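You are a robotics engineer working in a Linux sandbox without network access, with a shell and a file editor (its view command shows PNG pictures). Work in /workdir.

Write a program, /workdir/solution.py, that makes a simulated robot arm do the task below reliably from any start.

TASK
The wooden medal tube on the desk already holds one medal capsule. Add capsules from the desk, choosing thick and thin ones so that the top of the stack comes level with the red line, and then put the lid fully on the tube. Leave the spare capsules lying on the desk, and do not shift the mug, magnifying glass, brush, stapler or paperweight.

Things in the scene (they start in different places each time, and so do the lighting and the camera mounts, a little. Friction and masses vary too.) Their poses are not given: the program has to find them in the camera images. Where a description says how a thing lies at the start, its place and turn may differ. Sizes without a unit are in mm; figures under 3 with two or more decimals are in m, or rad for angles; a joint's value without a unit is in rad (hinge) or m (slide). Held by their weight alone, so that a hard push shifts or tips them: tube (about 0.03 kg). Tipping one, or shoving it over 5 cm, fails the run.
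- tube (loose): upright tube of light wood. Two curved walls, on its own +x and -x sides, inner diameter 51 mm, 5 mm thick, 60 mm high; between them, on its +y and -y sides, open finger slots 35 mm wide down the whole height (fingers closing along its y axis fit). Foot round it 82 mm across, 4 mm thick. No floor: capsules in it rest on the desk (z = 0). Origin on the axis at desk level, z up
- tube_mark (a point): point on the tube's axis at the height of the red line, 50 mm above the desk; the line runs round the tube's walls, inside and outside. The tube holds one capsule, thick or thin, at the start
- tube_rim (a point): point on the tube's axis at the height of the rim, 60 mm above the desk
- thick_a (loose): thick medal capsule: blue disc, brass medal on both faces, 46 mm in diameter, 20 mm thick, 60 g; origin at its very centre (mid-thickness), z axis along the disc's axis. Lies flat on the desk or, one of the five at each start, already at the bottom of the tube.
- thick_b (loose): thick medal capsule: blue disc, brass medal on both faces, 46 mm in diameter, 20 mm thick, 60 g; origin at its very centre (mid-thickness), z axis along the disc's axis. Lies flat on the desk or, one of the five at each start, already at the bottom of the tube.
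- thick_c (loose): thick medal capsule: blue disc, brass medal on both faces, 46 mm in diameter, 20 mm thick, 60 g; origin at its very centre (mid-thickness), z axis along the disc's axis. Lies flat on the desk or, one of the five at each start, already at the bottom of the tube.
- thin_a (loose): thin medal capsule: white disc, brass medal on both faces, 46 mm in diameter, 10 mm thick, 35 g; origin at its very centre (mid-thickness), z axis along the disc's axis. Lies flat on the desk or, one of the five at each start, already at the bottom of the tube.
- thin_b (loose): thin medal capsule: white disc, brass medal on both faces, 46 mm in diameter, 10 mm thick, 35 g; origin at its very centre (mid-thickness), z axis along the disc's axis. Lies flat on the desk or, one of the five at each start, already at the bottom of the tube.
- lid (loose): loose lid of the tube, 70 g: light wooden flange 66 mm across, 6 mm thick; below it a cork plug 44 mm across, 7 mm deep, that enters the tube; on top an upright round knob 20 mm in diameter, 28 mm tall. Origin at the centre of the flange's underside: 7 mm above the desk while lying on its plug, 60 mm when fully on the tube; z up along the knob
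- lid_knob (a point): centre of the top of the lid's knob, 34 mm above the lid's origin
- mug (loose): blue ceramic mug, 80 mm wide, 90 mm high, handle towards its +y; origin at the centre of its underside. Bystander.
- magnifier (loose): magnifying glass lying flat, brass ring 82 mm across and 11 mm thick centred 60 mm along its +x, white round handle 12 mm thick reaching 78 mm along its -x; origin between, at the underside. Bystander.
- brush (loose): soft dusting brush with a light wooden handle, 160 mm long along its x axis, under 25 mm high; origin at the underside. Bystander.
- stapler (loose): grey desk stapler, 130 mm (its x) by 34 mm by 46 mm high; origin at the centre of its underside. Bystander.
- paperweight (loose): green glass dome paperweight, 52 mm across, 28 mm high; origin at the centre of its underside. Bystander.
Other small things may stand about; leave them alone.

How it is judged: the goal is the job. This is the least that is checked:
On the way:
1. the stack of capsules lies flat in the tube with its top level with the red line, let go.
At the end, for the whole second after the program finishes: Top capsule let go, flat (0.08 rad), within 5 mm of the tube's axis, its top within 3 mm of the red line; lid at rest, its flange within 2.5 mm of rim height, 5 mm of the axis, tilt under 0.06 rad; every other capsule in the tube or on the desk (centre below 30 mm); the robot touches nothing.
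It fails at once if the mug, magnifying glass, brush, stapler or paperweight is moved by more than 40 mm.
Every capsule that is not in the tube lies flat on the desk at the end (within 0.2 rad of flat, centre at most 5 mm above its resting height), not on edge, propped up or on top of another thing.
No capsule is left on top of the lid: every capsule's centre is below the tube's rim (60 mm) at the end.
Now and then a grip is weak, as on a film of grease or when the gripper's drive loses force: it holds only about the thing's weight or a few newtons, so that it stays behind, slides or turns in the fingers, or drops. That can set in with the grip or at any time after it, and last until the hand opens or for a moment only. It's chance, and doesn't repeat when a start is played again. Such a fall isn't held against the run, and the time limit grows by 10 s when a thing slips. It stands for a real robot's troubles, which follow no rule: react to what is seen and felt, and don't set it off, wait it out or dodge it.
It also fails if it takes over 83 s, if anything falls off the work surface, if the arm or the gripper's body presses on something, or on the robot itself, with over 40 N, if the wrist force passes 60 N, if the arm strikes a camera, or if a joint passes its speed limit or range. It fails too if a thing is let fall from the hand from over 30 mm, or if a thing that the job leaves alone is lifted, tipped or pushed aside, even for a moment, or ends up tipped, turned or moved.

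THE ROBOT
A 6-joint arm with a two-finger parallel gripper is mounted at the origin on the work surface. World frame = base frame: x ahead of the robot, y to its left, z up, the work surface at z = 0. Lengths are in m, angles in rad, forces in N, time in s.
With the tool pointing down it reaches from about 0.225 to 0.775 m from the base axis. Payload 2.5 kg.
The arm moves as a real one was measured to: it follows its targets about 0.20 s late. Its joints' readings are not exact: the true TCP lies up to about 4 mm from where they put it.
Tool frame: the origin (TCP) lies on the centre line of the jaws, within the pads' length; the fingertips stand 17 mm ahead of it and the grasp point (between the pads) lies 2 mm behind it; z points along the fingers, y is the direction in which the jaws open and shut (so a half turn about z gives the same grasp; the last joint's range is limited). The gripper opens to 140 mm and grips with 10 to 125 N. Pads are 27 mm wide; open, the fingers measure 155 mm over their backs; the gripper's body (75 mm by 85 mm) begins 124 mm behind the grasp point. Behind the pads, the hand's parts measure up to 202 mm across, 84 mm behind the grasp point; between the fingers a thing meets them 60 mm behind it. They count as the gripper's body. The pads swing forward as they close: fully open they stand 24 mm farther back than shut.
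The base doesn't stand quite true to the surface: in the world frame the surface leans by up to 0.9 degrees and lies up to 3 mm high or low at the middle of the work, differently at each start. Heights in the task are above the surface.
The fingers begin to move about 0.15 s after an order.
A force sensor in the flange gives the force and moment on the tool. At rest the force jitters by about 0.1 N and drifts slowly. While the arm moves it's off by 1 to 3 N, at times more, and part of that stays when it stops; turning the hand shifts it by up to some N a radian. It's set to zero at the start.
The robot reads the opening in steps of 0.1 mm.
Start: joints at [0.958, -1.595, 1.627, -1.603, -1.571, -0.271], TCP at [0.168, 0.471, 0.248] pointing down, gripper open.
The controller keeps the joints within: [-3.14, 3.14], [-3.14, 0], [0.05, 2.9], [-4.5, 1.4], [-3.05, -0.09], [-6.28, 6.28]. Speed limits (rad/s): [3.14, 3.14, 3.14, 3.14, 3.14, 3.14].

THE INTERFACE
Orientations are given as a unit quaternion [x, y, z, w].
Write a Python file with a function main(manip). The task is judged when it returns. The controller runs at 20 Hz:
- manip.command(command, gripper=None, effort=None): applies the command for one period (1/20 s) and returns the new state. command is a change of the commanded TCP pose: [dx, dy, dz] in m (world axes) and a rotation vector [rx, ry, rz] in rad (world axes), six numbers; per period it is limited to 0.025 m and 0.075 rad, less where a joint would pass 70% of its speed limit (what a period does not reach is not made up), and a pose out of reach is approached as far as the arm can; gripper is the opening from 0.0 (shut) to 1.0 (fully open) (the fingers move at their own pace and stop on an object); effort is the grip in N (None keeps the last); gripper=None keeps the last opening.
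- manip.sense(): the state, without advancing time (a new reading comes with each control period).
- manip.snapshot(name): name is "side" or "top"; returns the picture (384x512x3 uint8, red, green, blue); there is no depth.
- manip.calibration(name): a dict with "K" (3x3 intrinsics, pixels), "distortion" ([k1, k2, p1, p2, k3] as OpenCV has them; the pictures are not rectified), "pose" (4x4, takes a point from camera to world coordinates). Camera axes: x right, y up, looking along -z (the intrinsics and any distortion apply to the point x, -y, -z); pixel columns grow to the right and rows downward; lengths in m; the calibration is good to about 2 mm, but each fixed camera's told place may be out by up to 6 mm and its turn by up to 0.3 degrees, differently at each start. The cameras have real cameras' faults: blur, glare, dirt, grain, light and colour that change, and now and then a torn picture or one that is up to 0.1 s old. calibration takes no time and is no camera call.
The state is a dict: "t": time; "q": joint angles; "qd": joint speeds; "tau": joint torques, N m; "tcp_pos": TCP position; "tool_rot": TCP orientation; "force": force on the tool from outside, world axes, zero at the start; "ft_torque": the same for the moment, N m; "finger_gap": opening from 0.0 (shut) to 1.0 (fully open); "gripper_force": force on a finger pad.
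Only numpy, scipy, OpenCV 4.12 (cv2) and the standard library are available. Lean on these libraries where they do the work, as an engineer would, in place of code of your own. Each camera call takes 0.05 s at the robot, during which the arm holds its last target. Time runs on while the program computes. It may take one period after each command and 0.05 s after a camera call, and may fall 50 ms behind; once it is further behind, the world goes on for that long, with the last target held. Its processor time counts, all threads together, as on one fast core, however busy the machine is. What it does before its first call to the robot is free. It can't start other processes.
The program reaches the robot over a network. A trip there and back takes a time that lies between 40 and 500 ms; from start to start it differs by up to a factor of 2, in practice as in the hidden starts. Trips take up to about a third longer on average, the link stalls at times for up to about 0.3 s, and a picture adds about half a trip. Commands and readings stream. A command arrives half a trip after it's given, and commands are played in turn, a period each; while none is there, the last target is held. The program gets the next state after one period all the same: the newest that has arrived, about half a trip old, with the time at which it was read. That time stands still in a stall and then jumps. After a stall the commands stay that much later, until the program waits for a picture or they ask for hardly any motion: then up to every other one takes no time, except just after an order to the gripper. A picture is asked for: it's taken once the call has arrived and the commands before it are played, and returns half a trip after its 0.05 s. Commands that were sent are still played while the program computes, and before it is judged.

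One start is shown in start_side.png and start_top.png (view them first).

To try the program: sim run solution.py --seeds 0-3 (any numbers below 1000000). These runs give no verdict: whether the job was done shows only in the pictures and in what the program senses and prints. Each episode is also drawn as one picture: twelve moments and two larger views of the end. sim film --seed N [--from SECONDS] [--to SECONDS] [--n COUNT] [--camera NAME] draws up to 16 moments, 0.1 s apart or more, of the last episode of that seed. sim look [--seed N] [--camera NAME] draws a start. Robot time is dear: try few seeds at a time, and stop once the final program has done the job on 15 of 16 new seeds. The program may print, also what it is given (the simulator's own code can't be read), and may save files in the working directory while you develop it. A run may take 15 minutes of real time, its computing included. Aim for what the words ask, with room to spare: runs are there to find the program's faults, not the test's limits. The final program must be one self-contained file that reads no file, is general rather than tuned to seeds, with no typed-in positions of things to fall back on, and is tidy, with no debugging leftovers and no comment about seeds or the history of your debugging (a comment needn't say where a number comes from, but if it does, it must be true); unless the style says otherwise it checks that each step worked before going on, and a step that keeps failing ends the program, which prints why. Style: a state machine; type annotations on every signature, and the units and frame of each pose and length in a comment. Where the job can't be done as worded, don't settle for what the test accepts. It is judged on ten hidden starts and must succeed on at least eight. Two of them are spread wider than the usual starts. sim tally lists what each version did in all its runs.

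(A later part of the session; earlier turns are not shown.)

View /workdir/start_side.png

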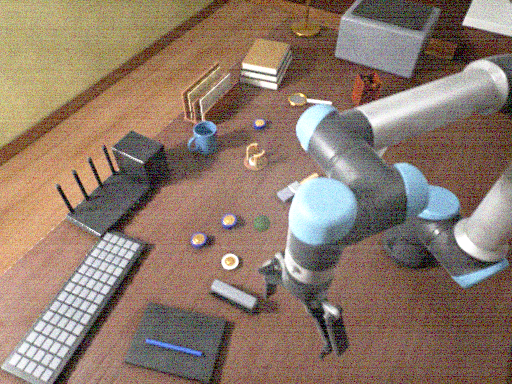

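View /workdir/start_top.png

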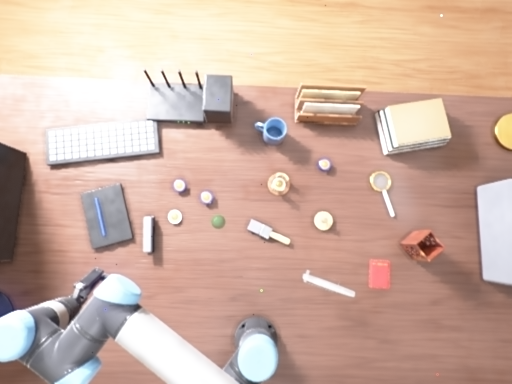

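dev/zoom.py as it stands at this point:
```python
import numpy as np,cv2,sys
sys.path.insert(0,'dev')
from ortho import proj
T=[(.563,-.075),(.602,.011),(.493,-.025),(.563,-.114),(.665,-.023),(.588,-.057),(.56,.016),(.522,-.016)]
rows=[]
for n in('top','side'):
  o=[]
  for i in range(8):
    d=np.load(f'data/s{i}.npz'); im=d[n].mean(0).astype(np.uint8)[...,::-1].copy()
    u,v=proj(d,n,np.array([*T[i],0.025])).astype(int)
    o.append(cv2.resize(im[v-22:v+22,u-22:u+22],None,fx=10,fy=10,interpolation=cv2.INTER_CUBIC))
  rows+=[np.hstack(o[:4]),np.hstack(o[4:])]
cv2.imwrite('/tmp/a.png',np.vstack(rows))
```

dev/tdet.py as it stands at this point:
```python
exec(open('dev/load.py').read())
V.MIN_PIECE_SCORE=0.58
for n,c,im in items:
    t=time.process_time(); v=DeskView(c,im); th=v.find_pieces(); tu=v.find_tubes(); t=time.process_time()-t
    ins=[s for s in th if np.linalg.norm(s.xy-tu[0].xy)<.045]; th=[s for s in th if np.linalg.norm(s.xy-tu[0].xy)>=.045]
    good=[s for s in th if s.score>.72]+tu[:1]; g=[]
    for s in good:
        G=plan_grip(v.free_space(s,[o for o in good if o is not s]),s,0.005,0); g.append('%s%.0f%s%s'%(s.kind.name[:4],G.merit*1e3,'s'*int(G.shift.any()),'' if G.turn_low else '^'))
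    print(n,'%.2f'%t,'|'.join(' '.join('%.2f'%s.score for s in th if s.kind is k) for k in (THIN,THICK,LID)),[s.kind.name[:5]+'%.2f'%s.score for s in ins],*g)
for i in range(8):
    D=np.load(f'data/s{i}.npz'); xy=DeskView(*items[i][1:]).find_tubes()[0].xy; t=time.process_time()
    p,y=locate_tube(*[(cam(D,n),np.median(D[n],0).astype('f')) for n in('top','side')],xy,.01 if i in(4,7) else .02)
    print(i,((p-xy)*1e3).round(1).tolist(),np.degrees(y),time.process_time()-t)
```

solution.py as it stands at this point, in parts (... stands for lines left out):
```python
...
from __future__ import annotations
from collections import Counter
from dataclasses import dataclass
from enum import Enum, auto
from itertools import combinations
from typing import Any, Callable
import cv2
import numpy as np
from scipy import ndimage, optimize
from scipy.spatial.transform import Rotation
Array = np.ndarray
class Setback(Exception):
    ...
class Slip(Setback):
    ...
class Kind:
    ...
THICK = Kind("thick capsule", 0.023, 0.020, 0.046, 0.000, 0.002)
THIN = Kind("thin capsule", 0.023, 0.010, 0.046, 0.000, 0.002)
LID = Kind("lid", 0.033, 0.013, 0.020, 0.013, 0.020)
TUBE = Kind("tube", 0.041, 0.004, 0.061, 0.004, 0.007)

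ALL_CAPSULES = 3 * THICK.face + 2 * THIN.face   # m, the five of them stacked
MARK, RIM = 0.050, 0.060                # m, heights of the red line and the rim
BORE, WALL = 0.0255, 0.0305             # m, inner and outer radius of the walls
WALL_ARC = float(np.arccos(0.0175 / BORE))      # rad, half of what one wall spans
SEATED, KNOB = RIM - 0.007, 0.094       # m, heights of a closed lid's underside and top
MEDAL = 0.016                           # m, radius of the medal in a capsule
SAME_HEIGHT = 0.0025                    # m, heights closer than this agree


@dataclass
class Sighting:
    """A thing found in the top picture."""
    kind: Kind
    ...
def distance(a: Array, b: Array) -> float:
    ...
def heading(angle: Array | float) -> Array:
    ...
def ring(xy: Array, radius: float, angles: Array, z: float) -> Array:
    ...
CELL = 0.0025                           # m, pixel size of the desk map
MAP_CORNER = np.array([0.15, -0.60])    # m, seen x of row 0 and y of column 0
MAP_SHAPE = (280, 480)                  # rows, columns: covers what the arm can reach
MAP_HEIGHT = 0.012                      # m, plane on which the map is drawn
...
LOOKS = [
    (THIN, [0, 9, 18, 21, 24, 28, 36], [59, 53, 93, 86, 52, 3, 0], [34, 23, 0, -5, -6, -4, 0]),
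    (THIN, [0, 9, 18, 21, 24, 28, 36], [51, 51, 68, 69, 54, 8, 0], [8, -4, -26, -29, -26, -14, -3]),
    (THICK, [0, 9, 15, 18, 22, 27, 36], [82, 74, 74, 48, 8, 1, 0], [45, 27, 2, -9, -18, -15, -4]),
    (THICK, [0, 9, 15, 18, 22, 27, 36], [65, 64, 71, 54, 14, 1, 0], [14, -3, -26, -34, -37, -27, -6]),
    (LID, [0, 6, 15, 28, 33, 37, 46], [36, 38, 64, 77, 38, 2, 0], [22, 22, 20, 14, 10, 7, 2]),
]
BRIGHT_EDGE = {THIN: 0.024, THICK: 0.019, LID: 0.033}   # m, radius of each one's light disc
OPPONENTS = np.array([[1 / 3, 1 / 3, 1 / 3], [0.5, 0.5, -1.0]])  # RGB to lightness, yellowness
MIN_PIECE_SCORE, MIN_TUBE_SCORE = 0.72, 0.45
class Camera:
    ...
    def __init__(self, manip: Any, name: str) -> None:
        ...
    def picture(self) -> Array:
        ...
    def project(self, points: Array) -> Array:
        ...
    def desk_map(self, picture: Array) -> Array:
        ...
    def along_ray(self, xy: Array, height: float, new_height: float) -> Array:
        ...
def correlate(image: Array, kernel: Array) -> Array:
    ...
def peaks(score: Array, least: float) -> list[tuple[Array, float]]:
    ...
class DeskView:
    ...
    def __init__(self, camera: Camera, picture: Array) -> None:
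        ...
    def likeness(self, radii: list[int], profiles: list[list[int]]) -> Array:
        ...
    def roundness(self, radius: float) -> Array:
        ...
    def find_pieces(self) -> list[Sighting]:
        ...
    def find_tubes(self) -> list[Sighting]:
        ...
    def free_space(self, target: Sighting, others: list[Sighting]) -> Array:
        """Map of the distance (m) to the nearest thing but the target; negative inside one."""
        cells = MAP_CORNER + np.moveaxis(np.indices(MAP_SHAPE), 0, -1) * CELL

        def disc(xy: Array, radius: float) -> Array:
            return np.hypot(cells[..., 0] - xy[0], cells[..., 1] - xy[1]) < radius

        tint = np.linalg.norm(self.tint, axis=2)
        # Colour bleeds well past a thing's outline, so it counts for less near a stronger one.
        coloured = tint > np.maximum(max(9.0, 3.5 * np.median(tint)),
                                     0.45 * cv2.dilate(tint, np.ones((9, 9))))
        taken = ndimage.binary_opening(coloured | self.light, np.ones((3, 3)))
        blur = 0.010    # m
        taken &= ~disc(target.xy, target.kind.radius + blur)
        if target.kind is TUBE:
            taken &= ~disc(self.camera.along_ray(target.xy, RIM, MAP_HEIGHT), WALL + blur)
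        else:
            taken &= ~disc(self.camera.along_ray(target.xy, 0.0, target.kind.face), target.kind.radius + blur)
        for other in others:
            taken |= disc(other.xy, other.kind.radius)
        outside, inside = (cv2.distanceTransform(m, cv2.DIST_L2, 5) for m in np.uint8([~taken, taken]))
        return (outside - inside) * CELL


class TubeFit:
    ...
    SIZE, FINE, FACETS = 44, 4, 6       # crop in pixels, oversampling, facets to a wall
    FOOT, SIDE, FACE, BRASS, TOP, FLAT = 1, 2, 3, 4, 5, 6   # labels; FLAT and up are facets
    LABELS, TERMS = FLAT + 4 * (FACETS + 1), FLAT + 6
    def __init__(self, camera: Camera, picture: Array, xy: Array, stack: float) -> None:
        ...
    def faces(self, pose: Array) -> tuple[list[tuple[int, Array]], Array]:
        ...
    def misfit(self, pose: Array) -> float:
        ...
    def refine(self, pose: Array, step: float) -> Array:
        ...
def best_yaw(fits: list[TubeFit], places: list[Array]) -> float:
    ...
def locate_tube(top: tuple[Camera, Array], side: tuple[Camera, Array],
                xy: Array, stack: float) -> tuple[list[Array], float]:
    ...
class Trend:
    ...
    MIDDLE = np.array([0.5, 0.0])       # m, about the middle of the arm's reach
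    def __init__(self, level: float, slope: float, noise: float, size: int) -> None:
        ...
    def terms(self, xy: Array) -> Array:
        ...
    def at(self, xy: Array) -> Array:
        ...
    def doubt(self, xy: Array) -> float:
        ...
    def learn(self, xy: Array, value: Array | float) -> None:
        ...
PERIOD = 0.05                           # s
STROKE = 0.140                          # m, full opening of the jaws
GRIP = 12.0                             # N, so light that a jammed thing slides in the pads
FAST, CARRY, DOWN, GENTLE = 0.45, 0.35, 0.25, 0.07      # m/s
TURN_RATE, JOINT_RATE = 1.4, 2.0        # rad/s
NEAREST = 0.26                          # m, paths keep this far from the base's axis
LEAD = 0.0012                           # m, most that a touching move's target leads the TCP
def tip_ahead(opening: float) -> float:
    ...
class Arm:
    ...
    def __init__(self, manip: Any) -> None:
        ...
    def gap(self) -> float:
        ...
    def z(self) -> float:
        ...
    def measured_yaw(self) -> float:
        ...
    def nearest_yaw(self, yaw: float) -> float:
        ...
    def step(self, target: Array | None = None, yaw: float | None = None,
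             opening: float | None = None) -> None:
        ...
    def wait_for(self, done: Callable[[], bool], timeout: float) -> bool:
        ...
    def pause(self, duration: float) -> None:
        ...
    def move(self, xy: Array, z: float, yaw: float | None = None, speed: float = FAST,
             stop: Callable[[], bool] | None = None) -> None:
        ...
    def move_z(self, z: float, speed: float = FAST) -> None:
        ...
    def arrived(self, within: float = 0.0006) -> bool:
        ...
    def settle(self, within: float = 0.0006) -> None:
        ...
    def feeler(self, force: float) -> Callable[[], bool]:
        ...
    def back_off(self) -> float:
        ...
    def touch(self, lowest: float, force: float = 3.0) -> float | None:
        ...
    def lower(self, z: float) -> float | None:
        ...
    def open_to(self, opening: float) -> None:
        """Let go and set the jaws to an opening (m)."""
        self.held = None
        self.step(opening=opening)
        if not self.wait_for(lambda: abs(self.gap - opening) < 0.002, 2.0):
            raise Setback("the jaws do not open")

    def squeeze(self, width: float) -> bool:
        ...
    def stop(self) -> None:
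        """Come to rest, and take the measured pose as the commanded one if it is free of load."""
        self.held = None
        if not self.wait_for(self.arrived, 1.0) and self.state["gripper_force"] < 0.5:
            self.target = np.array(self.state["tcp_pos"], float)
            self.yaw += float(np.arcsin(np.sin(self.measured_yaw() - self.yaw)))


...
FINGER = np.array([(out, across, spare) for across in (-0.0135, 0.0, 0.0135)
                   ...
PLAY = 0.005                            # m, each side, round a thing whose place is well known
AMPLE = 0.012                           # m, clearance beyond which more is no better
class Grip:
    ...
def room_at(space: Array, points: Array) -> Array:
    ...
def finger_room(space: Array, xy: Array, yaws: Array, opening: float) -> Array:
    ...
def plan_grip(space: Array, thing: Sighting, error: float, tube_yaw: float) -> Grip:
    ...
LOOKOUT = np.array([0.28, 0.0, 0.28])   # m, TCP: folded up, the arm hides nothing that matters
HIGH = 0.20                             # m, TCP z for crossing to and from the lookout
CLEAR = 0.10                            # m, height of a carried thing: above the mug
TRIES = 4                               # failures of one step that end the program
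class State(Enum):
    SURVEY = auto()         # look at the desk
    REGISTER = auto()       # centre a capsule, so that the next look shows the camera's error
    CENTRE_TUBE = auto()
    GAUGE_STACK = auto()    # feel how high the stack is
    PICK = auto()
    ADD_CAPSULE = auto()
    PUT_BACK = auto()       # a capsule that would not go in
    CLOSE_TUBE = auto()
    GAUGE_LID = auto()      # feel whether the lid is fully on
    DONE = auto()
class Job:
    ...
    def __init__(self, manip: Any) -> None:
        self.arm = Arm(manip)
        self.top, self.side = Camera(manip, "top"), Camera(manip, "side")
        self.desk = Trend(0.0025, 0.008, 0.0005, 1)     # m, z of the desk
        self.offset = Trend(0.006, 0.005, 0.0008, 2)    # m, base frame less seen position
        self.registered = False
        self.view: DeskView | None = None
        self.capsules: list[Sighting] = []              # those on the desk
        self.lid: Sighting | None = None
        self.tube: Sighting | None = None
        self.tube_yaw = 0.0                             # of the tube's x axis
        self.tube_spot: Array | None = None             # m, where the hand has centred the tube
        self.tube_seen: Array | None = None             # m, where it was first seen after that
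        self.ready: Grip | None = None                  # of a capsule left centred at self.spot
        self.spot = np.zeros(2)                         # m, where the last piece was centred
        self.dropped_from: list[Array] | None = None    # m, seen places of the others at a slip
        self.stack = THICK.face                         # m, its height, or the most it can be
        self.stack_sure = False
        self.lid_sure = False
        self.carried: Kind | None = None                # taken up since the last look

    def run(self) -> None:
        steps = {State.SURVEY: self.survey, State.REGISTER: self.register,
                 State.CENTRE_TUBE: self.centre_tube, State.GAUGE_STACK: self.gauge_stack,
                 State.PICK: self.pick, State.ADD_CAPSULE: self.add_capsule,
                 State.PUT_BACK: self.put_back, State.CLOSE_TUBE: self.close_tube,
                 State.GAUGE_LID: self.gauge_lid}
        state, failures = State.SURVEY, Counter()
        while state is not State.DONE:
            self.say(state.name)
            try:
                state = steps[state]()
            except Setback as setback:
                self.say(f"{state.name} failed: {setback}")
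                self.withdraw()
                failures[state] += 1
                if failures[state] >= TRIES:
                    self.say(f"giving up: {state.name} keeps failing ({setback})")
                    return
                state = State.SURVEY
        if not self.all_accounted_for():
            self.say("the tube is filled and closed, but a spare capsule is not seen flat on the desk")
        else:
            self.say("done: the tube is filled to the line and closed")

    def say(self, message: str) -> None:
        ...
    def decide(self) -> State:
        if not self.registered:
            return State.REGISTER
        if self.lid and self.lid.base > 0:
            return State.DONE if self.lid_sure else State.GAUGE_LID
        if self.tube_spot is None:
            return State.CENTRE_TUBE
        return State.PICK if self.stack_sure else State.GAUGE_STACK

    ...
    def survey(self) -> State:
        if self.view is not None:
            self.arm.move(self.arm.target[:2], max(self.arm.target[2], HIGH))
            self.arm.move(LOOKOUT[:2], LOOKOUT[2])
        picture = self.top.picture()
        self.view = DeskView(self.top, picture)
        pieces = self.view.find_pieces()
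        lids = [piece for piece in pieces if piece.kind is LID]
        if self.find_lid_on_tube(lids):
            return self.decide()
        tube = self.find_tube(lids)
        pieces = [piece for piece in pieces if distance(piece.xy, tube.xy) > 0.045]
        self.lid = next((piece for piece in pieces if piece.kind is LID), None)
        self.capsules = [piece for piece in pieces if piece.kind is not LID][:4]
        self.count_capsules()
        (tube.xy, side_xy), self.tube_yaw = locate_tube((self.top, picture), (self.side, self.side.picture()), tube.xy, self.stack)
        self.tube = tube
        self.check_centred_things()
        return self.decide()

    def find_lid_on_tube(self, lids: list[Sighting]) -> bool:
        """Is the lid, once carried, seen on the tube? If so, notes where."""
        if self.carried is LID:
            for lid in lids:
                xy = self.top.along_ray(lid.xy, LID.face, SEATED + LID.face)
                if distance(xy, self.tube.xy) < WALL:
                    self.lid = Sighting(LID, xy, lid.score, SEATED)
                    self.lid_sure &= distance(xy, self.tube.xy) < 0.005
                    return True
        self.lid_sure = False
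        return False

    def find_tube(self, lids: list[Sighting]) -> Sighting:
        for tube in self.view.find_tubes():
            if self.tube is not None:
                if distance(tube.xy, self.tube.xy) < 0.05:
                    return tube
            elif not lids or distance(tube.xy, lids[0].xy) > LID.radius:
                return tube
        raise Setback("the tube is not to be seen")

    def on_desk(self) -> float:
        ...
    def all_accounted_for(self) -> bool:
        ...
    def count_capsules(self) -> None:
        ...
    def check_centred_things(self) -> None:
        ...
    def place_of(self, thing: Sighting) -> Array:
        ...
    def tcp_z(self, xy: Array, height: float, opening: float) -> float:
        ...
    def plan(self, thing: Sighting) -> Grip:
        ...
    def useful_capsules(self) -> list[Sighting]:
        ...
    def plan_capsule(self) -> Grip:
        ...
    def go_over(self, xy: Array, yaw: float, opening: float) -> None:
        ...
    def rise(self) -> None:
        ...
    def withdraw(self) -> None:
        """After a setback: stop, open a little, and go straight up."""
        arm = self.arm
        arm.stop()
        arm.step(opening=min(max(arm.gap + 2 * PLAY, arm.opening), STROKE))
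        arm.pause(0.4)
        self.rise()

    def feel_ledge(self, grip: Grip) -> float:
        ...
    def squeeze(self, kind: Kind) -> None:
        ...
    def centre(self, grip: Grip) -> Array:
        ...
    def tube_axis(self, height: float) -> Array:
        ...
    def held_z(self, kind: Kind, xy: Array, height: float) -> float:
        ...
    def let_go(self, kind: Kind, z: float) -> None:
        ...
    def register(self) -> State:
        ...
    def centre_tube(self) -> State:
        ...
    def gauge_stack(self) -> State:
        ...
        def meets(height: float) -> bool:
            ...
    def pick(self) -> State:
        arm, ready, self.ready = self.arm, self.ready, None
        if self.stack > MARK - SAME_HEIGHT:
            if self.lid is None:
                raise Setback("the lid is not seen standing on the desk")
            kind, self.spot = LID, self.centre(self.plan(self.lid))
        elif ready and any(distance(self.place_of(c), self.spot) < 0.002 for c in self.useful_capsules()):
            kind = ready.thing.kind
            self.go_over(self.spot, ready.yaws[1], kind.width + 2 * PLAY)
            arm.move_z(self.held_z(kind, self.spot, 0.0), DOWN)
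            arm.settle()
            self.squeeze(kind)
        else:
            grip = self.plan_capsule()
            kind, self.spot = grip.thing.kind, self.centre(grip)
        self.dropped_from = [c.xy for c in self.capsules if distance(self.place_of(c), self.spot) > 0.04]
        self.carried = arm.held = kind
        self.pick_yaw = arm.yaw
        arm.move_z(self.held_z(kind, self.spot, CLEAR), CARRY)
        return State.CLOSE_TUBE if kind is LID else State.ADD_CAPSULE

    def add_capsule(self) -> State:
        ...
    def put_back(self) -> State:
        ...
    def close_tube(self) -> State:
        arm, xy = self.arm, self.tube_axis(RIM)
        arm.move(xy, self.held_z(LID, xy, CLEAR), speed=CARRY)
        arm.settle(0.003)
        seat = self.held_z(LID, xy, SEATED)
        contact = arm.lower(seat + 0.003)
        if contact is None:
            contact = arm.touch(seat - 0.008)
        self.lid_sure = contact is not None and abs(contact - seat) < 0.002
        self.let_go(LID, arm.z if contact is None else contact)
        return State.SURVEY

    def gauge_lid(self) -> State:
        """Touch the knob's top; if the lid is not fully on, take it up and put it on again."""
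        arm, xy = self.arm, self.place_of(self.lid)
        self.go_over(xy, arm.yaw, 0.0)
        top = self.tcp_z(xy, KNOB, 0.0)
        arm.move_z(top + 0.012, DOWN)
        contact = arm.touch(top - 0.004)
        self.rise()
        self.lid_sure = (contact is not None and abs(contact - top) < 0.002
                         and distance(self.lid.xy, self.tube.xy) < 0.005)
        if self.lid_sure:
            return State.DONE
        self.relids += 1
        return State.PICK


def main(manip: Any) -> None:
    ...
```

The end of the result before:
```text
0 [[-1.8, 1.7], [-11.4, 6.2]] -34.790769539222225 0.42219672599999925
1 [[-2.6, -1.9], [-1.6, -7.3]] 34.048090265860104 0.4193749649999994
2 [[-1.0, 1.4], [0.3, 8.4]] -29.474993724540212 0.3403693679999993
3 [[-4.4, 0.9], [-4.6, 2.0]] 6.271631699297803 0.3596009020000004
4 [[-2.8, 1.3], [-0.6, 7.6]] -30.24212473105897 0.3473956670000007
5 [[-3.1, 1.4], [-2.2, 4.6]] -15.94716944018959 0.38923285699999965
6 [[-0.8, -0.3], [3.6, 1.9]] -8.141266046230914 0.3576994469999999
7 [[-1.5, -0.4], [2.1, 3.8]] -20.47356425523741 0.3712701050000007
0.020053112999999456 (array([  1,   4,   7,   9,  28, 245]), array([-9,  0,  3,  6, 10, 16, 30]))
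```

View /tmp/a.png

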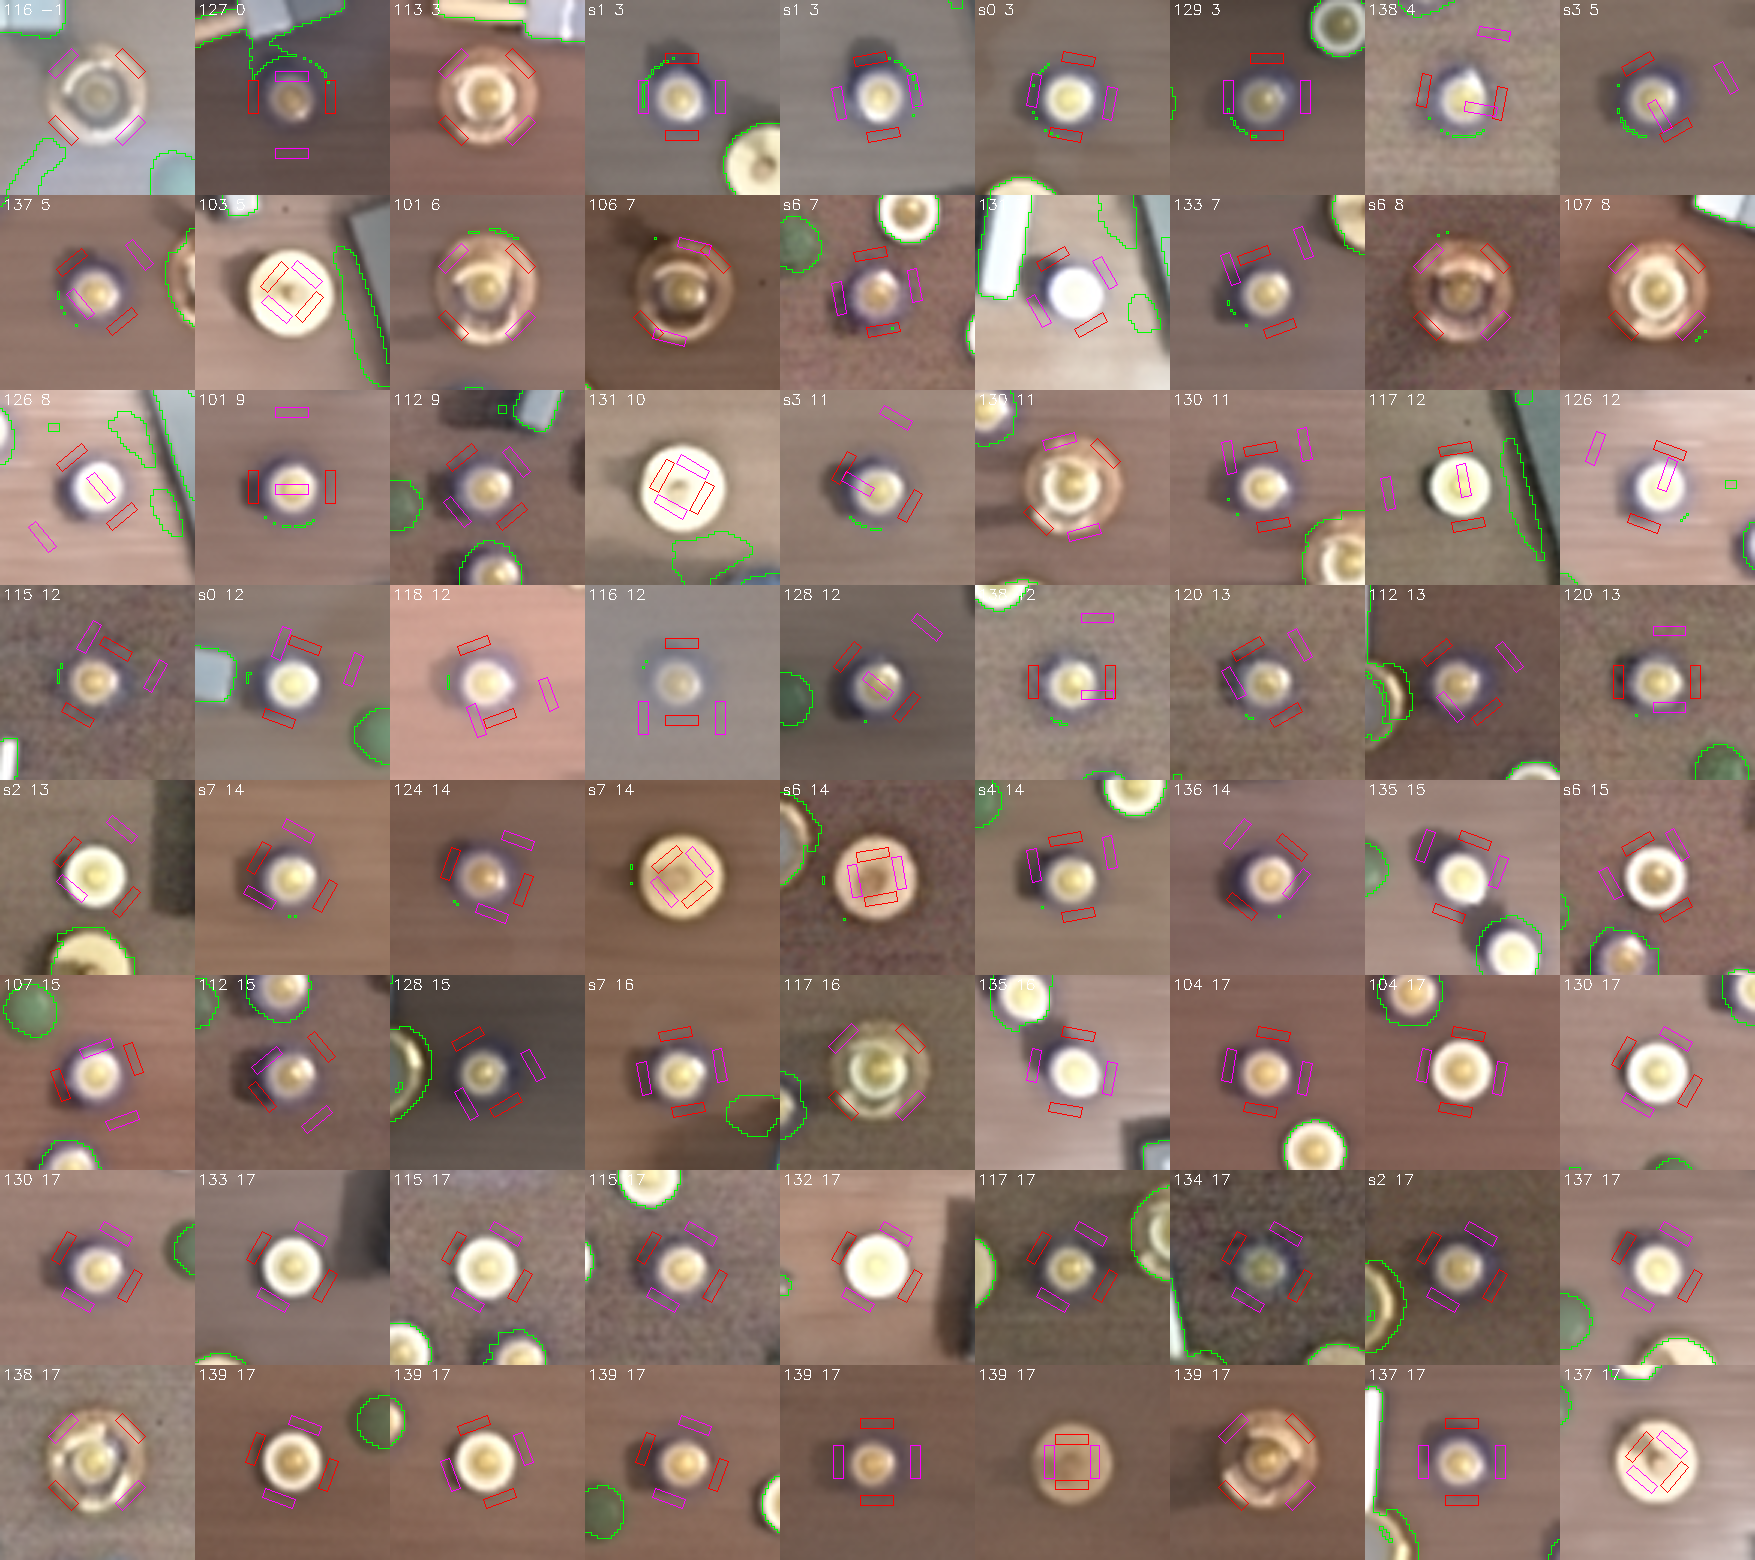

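```bash
cd /workdir; python3 - <<'E'
s=open('solution.py').read()
def R(a,b):
    global s
    assert s.count(a)==1,a
    s=s.replace(a,b)
R('''        taken = ndimage.binary_opening(coloured | self.light, np.ones((3, 3)))
        blur = 0.010    # m
        taken &= ~disc(target.xy, target.kind.radius + blur)
''','''        blur = 0.010    # m
        taken = (coloured | self.light) & ~disc(target.xy, target.kind.radius + blur)
''')
R('''        for other in others:
            taken |=''','''        taken = ndimage.binary_opening(taken, np.ones((3, 3)))
        for other in others:
            taken |=''')
R('''        self.lid_sure = False
        self.carried''','''        self.pick_yaw = 0.0
        self.lid_seated: bool | None = None             # None: not known
        self.carried''')
R('''                self.withdraw()
                failures[state] += 1
                if failures[state] >= TRIES:
                    self.say(f"giving up: {state.name} keeps failing ({setback})")
                    return
                state = State.SURVEY
''','''                self.arm.stop()
                if not self.arm.held:
                    self.withdraw()
                failures[state] += 1
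                if failures[state] >= TRIES:
                    self.say(f"giving up: {state.name} keeps failing ({setback})")
                    return
                state = State.PUT_BACK if self.arm.held else State.SURVEY
''')
R('''        self.held = None
        if not self.wait_for(self.arrived, 1.0) and self.state["gripper_force"] < 0.5:
            self.target = np.array(self.state["tcp_pos"], float)
            self.yaw += float(np.arcsin(np.sin(self.measured_yaw() - self.yaw)))
''','''        held, self.held = self.held, None
        if not self.wait_for(lambda: self.arrived(0.003), 1.0):
            self.target = np.array(self.state["tcp_pos"], float)
            self.yaw += float(np.arcsin(np.sin(self.measured_yaw() - self.yaw)))
        self.held = held
''')
R('"""Come to rest, and take the measured pose as the commanded one if it is free of load."""','"""Come to rest; if that is not at the target, go on from the measured pose."""')
R('''        arm.stop()
        arm.step(opening=min''','''        arm.step(opening=min''')
R('After a setback: stop, open','After a setback: open')
R('''            return State.DONE if self.lid_sure else State.GAUGE_LID''','''            return {True: State.DONE, None: State.GAUGE_LID, False: State.PICK}[self.lid_seated]''')
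a=s.index('        lids = [piece for piece in pieces if piece.kind is LID]'); b=s.index('    def find_tube(self, lids')
s=s[:a]+'''        lids = [piece for piece in pieces if piece.kind is LID]
        lid_on_tube = self.find_lid_on_tube(lids)
        tube = self.tube if lid_on_tube else self.find_tube(lids)
        pieces = [piece for piece in pieces if distance(piece.xy, tube.xy) > 0.045]
        self.capsules = [piece for piece in pieces if piece.kind is not LID][:4]
        self.lid = lid_on_tube or next((piece for piece in pieces if piece.kind is LID), None)
        if not lid_on_tube:
            self.count_capsules()
            (tube.xy, side_xy), self.tube_yaw = locate_tube((self.top, picture), (self.side, self.side.picture()),
                                                 tube.xy, self.stack)
            self.tube = tube
            self.check_centred_things()
        elif distance(lid_on_tube.xy, tube.xy) > LID_OFF_AXIS:
            self.lid_seated = False
        return self.decide()

    def find_lid_on_tube(self, lids: list[Sighting]) -> Sighting | None:
        if self.carried is LID:
            for lid in lids:
                xy = self.top.along_ray(lid.xy, LID.face, SEATED + LID.face)
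                if distance(xy, self.tube.xy) < WALL:
                    return Sighting(LID, xy, lid.score, SEATED)
        return None

'''+s[b:]
R('SAME_HEIGHT = 0.0025 ','LID_OFF_AXIS = 0.005                    # m, most for a lid that is on\nSAME_HEIGHT = 0.0025 ')
R('''        self.lid_sure = contact is not None and abs(contact - seat) < 0.002
''','''        if contact is not None and abs(contact - seat) < 0.002:
            self.lid_seated = True
''')
R('''        self.lid_sure = (contact is not None and abs(contact - top) < 0.002
                         and distance(self.lid.xy, self.tube.xy) < 0.005)
        if self.lid_sure:
            return State.DONE
        self.relids += 1
        return State.PICK
''','''        self.lid_seated = contact is not None and abs(contact - top) < 0.002
        if not self.lid_seated:
            raise Setback("the lid is not fully on")
        return State.DONE
''')
R('''        self.pick_yaw = arm.yaw
''','''        self.pick_yaw, self.lid_seated = arm.yaw, None
''')
R('''"""Touch the knob's top; if the lid is not fully on, take it up and put it on again."""''','''"""Touch the knob's top, whose height shows whether the lid is fully on."""''')
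open('solution.py','w').write(s)
E
cat > dev/harness.py <<'E'

# ---- development harness
import pickle as _pk
class _Log:
    def __init__(s,m): s.m=m; s.log=[]; s.pics=[]; s.job=None
    def sense(s): return s.m.sense()
    def calibration(s,n): return s.m.calibration(n)
    def snapshot(s,n):
        p=s.m.snapshot(n); s.pics.append((s.m.sense()['t'],n,p)); return p
    def command(s,*a):
        st=s.m.command(*a); A=s.job.arm; s.log.append(dict(st,cp=A.target+a[0][:3],g=A.opening)); return st
def _wrap(cls,name,fn):
    old=getattr(cls,name)
    def new(self,*a,**k):
        r=old(self,*a,**k); fn(self,r,*a); return r
    setattr(cls,name,new)
_mm=lambda x:np.round(np.asarray(x,float)*1e3,1).tolist()
def _sv(j,r):
    print('      tube',_mm(j.tube.xy),'yaw %.1f'%np.degrees(j.tube_yaw),'off',_mm(j.offset.at(j.tube.xy)),'spot',None if j.tube_spot is None else _mm(j.tube_spot),'stack',_mm(j.stack),j.stack_sure,[(c.kind.name[:5],round(c.score,2)) for c in j.capsules],j.lid and (round(j.lid.score,2),_mm(j.lid.xy-j.tube.xy)))
_wrap(Job,'survey',_sv)
_wrap(Trend,'learn',lambda t,r,xy,v:print('      learn',_mm(xy),_mm(v)))
_wrap(Job,'centre',lambda j,r,g:print('      centred',g.thing.kind.name,_mm(r),'open',_mm(g.opening),'merit',_mm(g.merit),'shift',_mm(g.shift),g.turn_low,'gap',_mm(j.arm.gap),'F %.1f'%j.arm.state['gripper_force']))
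_wrap(Job,'let_go',lambda j,r,k,z:print('      release height',_mm(z-j.held_z(k,j.arm.target[:2],0))))
_lt=locate_tube
def locate_tube(*a):
    r=_lt(*a); 
    if isinstance(r[0],list): print('      side-top',_mm(r[0][1]-r[0][0]))
    return r
def main(manip):
    L=_Log(manip); j=L.job=Job(L)
    try: j.run()
    finally:
        key='%05d'%(abs(hash(float(j.top.centre[0])))%100000); print('file',key)
        _pk.dump((L.log,L.pics,{n+'_'+k:np.array(v) for n in('top','side') for k,v in manip.calibration(n).items()}),open(f'/workdir/data/r{key}.pk','wb'))
E
cat > dev/go.sh <<'E'
cd /workdir; cat solution.py dev/harness.py $2 > dev/logged.py; sim run dev/logged.py --seeds $1
E
sh dev/go.sh 0-1
```

```text
seed 0: stopped at 83.00 s: out of time (83.0 s, 1.99 s of it while the program computed)
  peaks (forces smoothed over 0.04 s; joint_speed as a share of its limit): {'wrist_N': 19.7, 'joint_speed': 0.43}
  printed:
      0.0 s  SURVEY
          side-top [-9.9, 3.7]
          tube [564.1, -73.5] yaw -34.7 off [0.0, 0.0] spot None stack 20.0 True [('thin ', 0.95), ('thick', 0.95), ('thin ', 0.94), ('thick', 0.93)] (0.92, [-44.8, -123.6])
      0.0 s  REGISTER
          learn [418.3, -156.1] -0.4
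          centred thick capsule [418.3, -156.1] open 74.3 merit 26.1 shift [0.0, 0.0] True gap 45.1 F 11.7
          release height -0.0
     12.3 s  SURVEY
          side-top [-9.7, 4.5]
          learn [422.9, -149.8] [-4.6, -6.3]
          tube [564.0, -73.9] yaw -35.4 off [-4.4, -6.1] spot None stack 20.0 True [('thin ', 0.95), ('thin ', 0.95), ('thick', 0.94), ('thick', 0.93)] (0.92, [-44.7, -123.2])
     13.4 s  CENTRE_TUBE
          learn [559.6, -80.0] -0.3
          centred tube [559.6, -80.0] open 71.0 merit 16.2 shift [0.0, 0.0] True gap 60.9 F 12.0
          release height 0.0
     23.5 s  PICK
     26.5 s  ADD_CAPSULE
          release height 20.2
     33.8 s  SURVEY
          side-top [-9.8, 4.7]
          learn [565.5, -75.8] [-5.9, -4.2]
          tube [565.5, -75.8] yaw -33.4 off [-5.4, -4.8] spot [559.6, -80.0] stack 40.0 True [('thin ', 0.95), ('thin ', 0.95), ('thick', 0.94)] (0.92, [-46.2, -121.3])
     35.1 s  PICK
          learn [598.9, 354.4] 2.8
          centred thin capsule [598.9, 354.4] open 59.2 merit 18.6 shift [0.0, 0.0] True gap 44.7 F 12.5
     45.4 s  ADD_CAPSULE
          release height 39.8
     53.0 s  SURVEY
          side-top [-10.3, 5.9]
          tube [565.9, -76.8] yaw -33.5 off [-5.4, -4.8] spot [559.6, -80.0] stack 50.0 True [('thin ', 0.95), ('thick', 0.93)] (0.92, [-46.6, -120.3])
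     54.3 s  PICK
          learn [514.1, -202.4] -1.4
          centred lid [514.1, -202.4] open 30.0 merit 15.4 shift [0.0, 0.0] True gap 18.6 F 11.6
     63.3 s  CLOSE_TUBE
          release height 52.9
     67.3 s  SURVEY
          side-top [-10.0, 0.6]
          tube [568.3, -75.4] yaw -28.4 off [-5.4, -4.8] spot None stack 50.0 True [('thin ', 0.95), ('thick', 0.93)] None
     68.6 s  CENTRE_TUBE
          learn [562.9, -80.2] -0.3
          centred tube [562.9, -80.2] open 71.0 merit 15.3 shift [0.0, 0.0] True gap 64.4 F 12.0
          release height 0.0
     77.5 s  PICK
     77.5 s  PICK failed: the lid is not seen standing on the desk
     78.5 s  SURVEY
          side-top [-12.1, 1.4]
          learn [571.8, -75.4] [-9.0, -4.8]
          tube [571.8, -75.4] yaw -27.8 off [-6.9, -4.8] spot [562.9, -80.2] stack 50.0 True [('thin ', 0.94), ('thick', 0.93)] None
     79.8 s  PICK
     79.8 s  PICK failed: the lid is not seen standing on the desk
     82.0 s  SURVEY
    file 92416
seed 1: ran (70.68 s, 1.43 s of it while the program computed)
  peaks (forces smoothed over 0.04 s; joint_speed as a share of its limit): {'wrist_N': 11.07, 'joint_speed': 0.56}
  printed:
      0.0 s  SURVEY
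          side-top [1.3, -6.1]
          tube [602.7, 11.1] yaw 33.6 off [0.0, 0.0] spot None stack 20.0 True [('thin ', 0.95), ('thin ', 0.95), ('thick', 0.92), ('thick', 0.92)] (0.92, [-61.5, -207.3])
      0.0 s  REGISTER
          learn [644.7, 306.3] -4.6
          centred thin capsule [644.7, 306.3] open 74.9 merit 26.5 shift [0.0, 0.0] True gap 44.7 F 12.4
          release height -0.1
     12.7 s  SURVEY
          side-top [1.0, -6.2]
          learn [639.5, 317.9] [5.3, -11.6]
          tube [603.2, 11.2] yaw 34.0 off [4.8, -10.7] spot None stack 20.0 True [('thin ', 0.95), ('thin ', 0.95), ('thick', 0.92), ('thick', 0.91)] (0.91, [-61.8, -207.5])
     14.4 s  CENTRE_TUBE
          learn [608.0, 0.6] -3.1
          centred tube [608.0, 0.6] open 71.7 merit 17.3 shift [0.0, 0.0] True gap 60.9 F 12.0
          release height -0.1
     24.3 s  PICK
     27.5 s  ADD_CAPSULE
          release height 20.0
     35.2 s  SURVEY
          side-top [1.1, -7.1]
          learn [604.4, 12.5] [3.7, -11.9]
          tube [604.4, 12.5] yaw 32.8 off [3.9, -11.7] spot [608.0, 0.6] stack 30.0 True [('thin ', 0.95), ('thick', 0.92), ('thick', 0.91)] (0.91, [-63.1, -208.7])
     36.6 s  PICK
          learn [486.4, -278.6] -1.3
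          centred thick capsule [486.4, -278.6] open 56.0 merit 17.0 shift [0.0, 0.0] False gap 45.1 F 12.0
     46.8 s  ADD_CAPSULE
          release height 30.0
     53.5 s  SURVEY
          side-top [1.2, -5.7]
          tube [604.2, 12.2] yaw 33.9 off [3.9, -11.7] spot [608.0, 0.6] stack 50.0 True [('thin ', 0.95), ('thick', 0.92)] (0.91, [-62.9, -208.5])
     54.9 s  PICK
          learn [544.4, -207.9] -2.5
          centred lid [544.4, -207.9] open 30.0 merit 16.5 shift [0.0, 0.0] True gap 18.6 F 11.6
     63.4 s  CLOSE_TUBE
          release height 52.7
     67.4 s  SURVEY
          tube [604.2, 12.2] yaw 33.9 off [3.9, -11.7] spot [608.0, 0.6] stack 50.0 True [('thin ', 0.95), ('thick', 0.92)] (0.82, [-0.4, 0.2])
     68.8 s  done: the tube is filled to the line and closed
    file 30400
seed 0 drawn, picture: /workdir/pics/film_11_0.png
seed 1 drawn, picture: /workdir/pics/film_11_1.png
2 run
```

View /workdir/pics/film_11_1.png

```bash
cd /workdir; cat > dev/plot.py <<'E'
import pickle,sys,numpy as np,cv2
from scipy.spatial.transform import Rotation as R
L,P,C=pickle.load(open(f'data/r{sys.argv[1]}.pk','rb'))
t0,t1=map(float,sys.argv[2:4]); L=[l for l in L if t0<=l['t']<=t1]
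W=1900; im=np.full((1000,W,3),255,np.uint8); t=np.array([l['t'] for l in L]); X=(t-t0)/(t1-t0)*W
for s in range(int(t0),int(t1)+1):
    x=int((s-t0)/(t1-t0)*W); cv2.line(im,(x,0),(x,1000),(220,)*3); cv2.putText(im,str(s),(x,995),0,.4,(0,0,0))
def pl(v,y0,k,c): cv2.polylines(im,[np.column_stack([X,y0-np.array(v)*k]).astype(np.int32)],False,c,1,cv2.LINE_AA)
pl([l['cp'][2] for l in L],520,1800,(255,150,150)); pl([l['tcp_pos'][2] for l in L],520,1800,(255,0,0))
pl([l['tcp_pos'][1] for l in L],640,250,(0,150,0)); pl([l['finger_gap']*140 for l in L],850,1.5,(0,0,0)); pl([l['gripper_force'] for l in L],850,3,(200,0,200))
pl([l['force'][2] for l in L],950,5,(0,0,255)); y=np.unwrap([np.arctan2(*R.from_quat(l['tool_rot']).apply([0,1,0])[1::-1]) for l in L]); pl(y,640,35,(0,150,255))
cv2.imwrite('/tmp/a.png',im)
E
python3 dev/plot.py 30400 0 46; cat > dev/t6.py <<'E'
exec(open('dev/load.py').read().split('items=')[0])
import pickle
o=[]
V.MIN_PIECE_SCORE=.4
for k,t in(('92416',67.3),('30400',67.4)):
    L,P,C=pickle.load(open(f'data/r{k}.pk','rb')); c=cam(C,'top'); im=np.median([p for tt,n,p in P if n=='top' and tt>t][:3],0).astype('f')
    print([(s.kind.name,s.xy.round(3),round(s.score,2)) for s in DeskView(c,im).find_pieces()[:6]])
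    o.append(cv2.resize(im[150:230,240:320,::-1],None,fx=6,fy=6,interpolation=2))
    if k=='92416': o.append(cv2.resize(im[...,::-1],(640,480))); o.append(cv2.resize([p for tt,n,p in P if n=='side' and tt>t][0][...,::-1],(640,480)))
cv2.imwrite('/tmp/b.png',np.hstack(o))
E
python3 dev/t6.py
```

View /tmp/a.png

View /tmp/b.png

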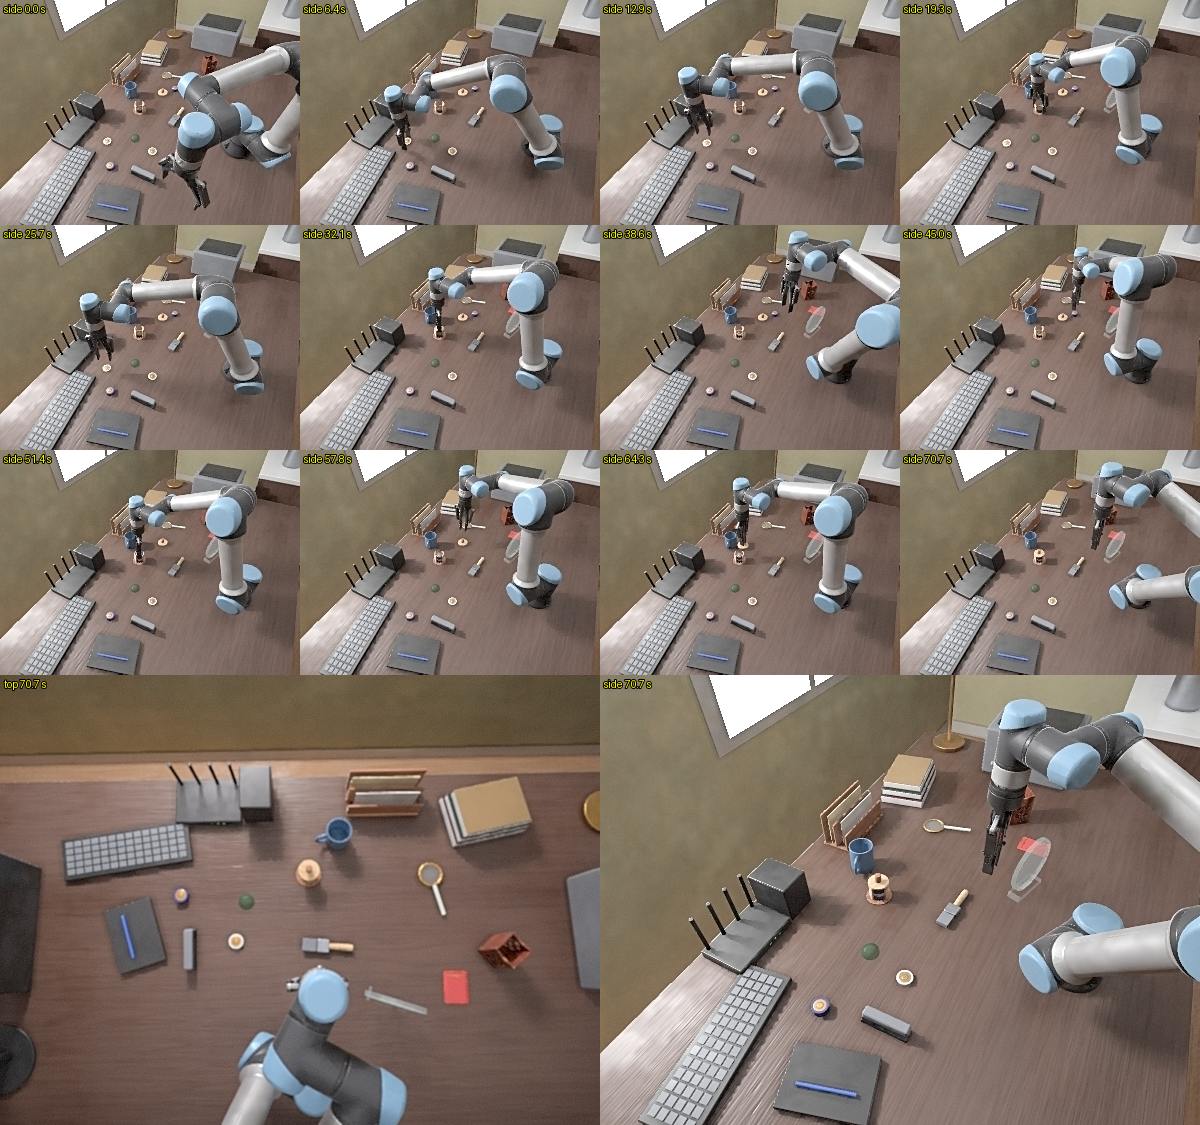

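```text
Traceback (most recent call last):
  File "/workdir/dev/t6.py", line 6, in <module>
    L,P,C=pickle.load(open(f'data/r{k}.pk','rb')); c=cam(C,'top'); im=np.median([p for tt,n,p in P if n=='top' and tt>t][:3],0).astype('f')
                      ~~~~^^^^^^^^^^^^^^^^^^^^^^
FileNotFoundError: [Errno 2] No such file or directory: 'data/r92416.pk'
```

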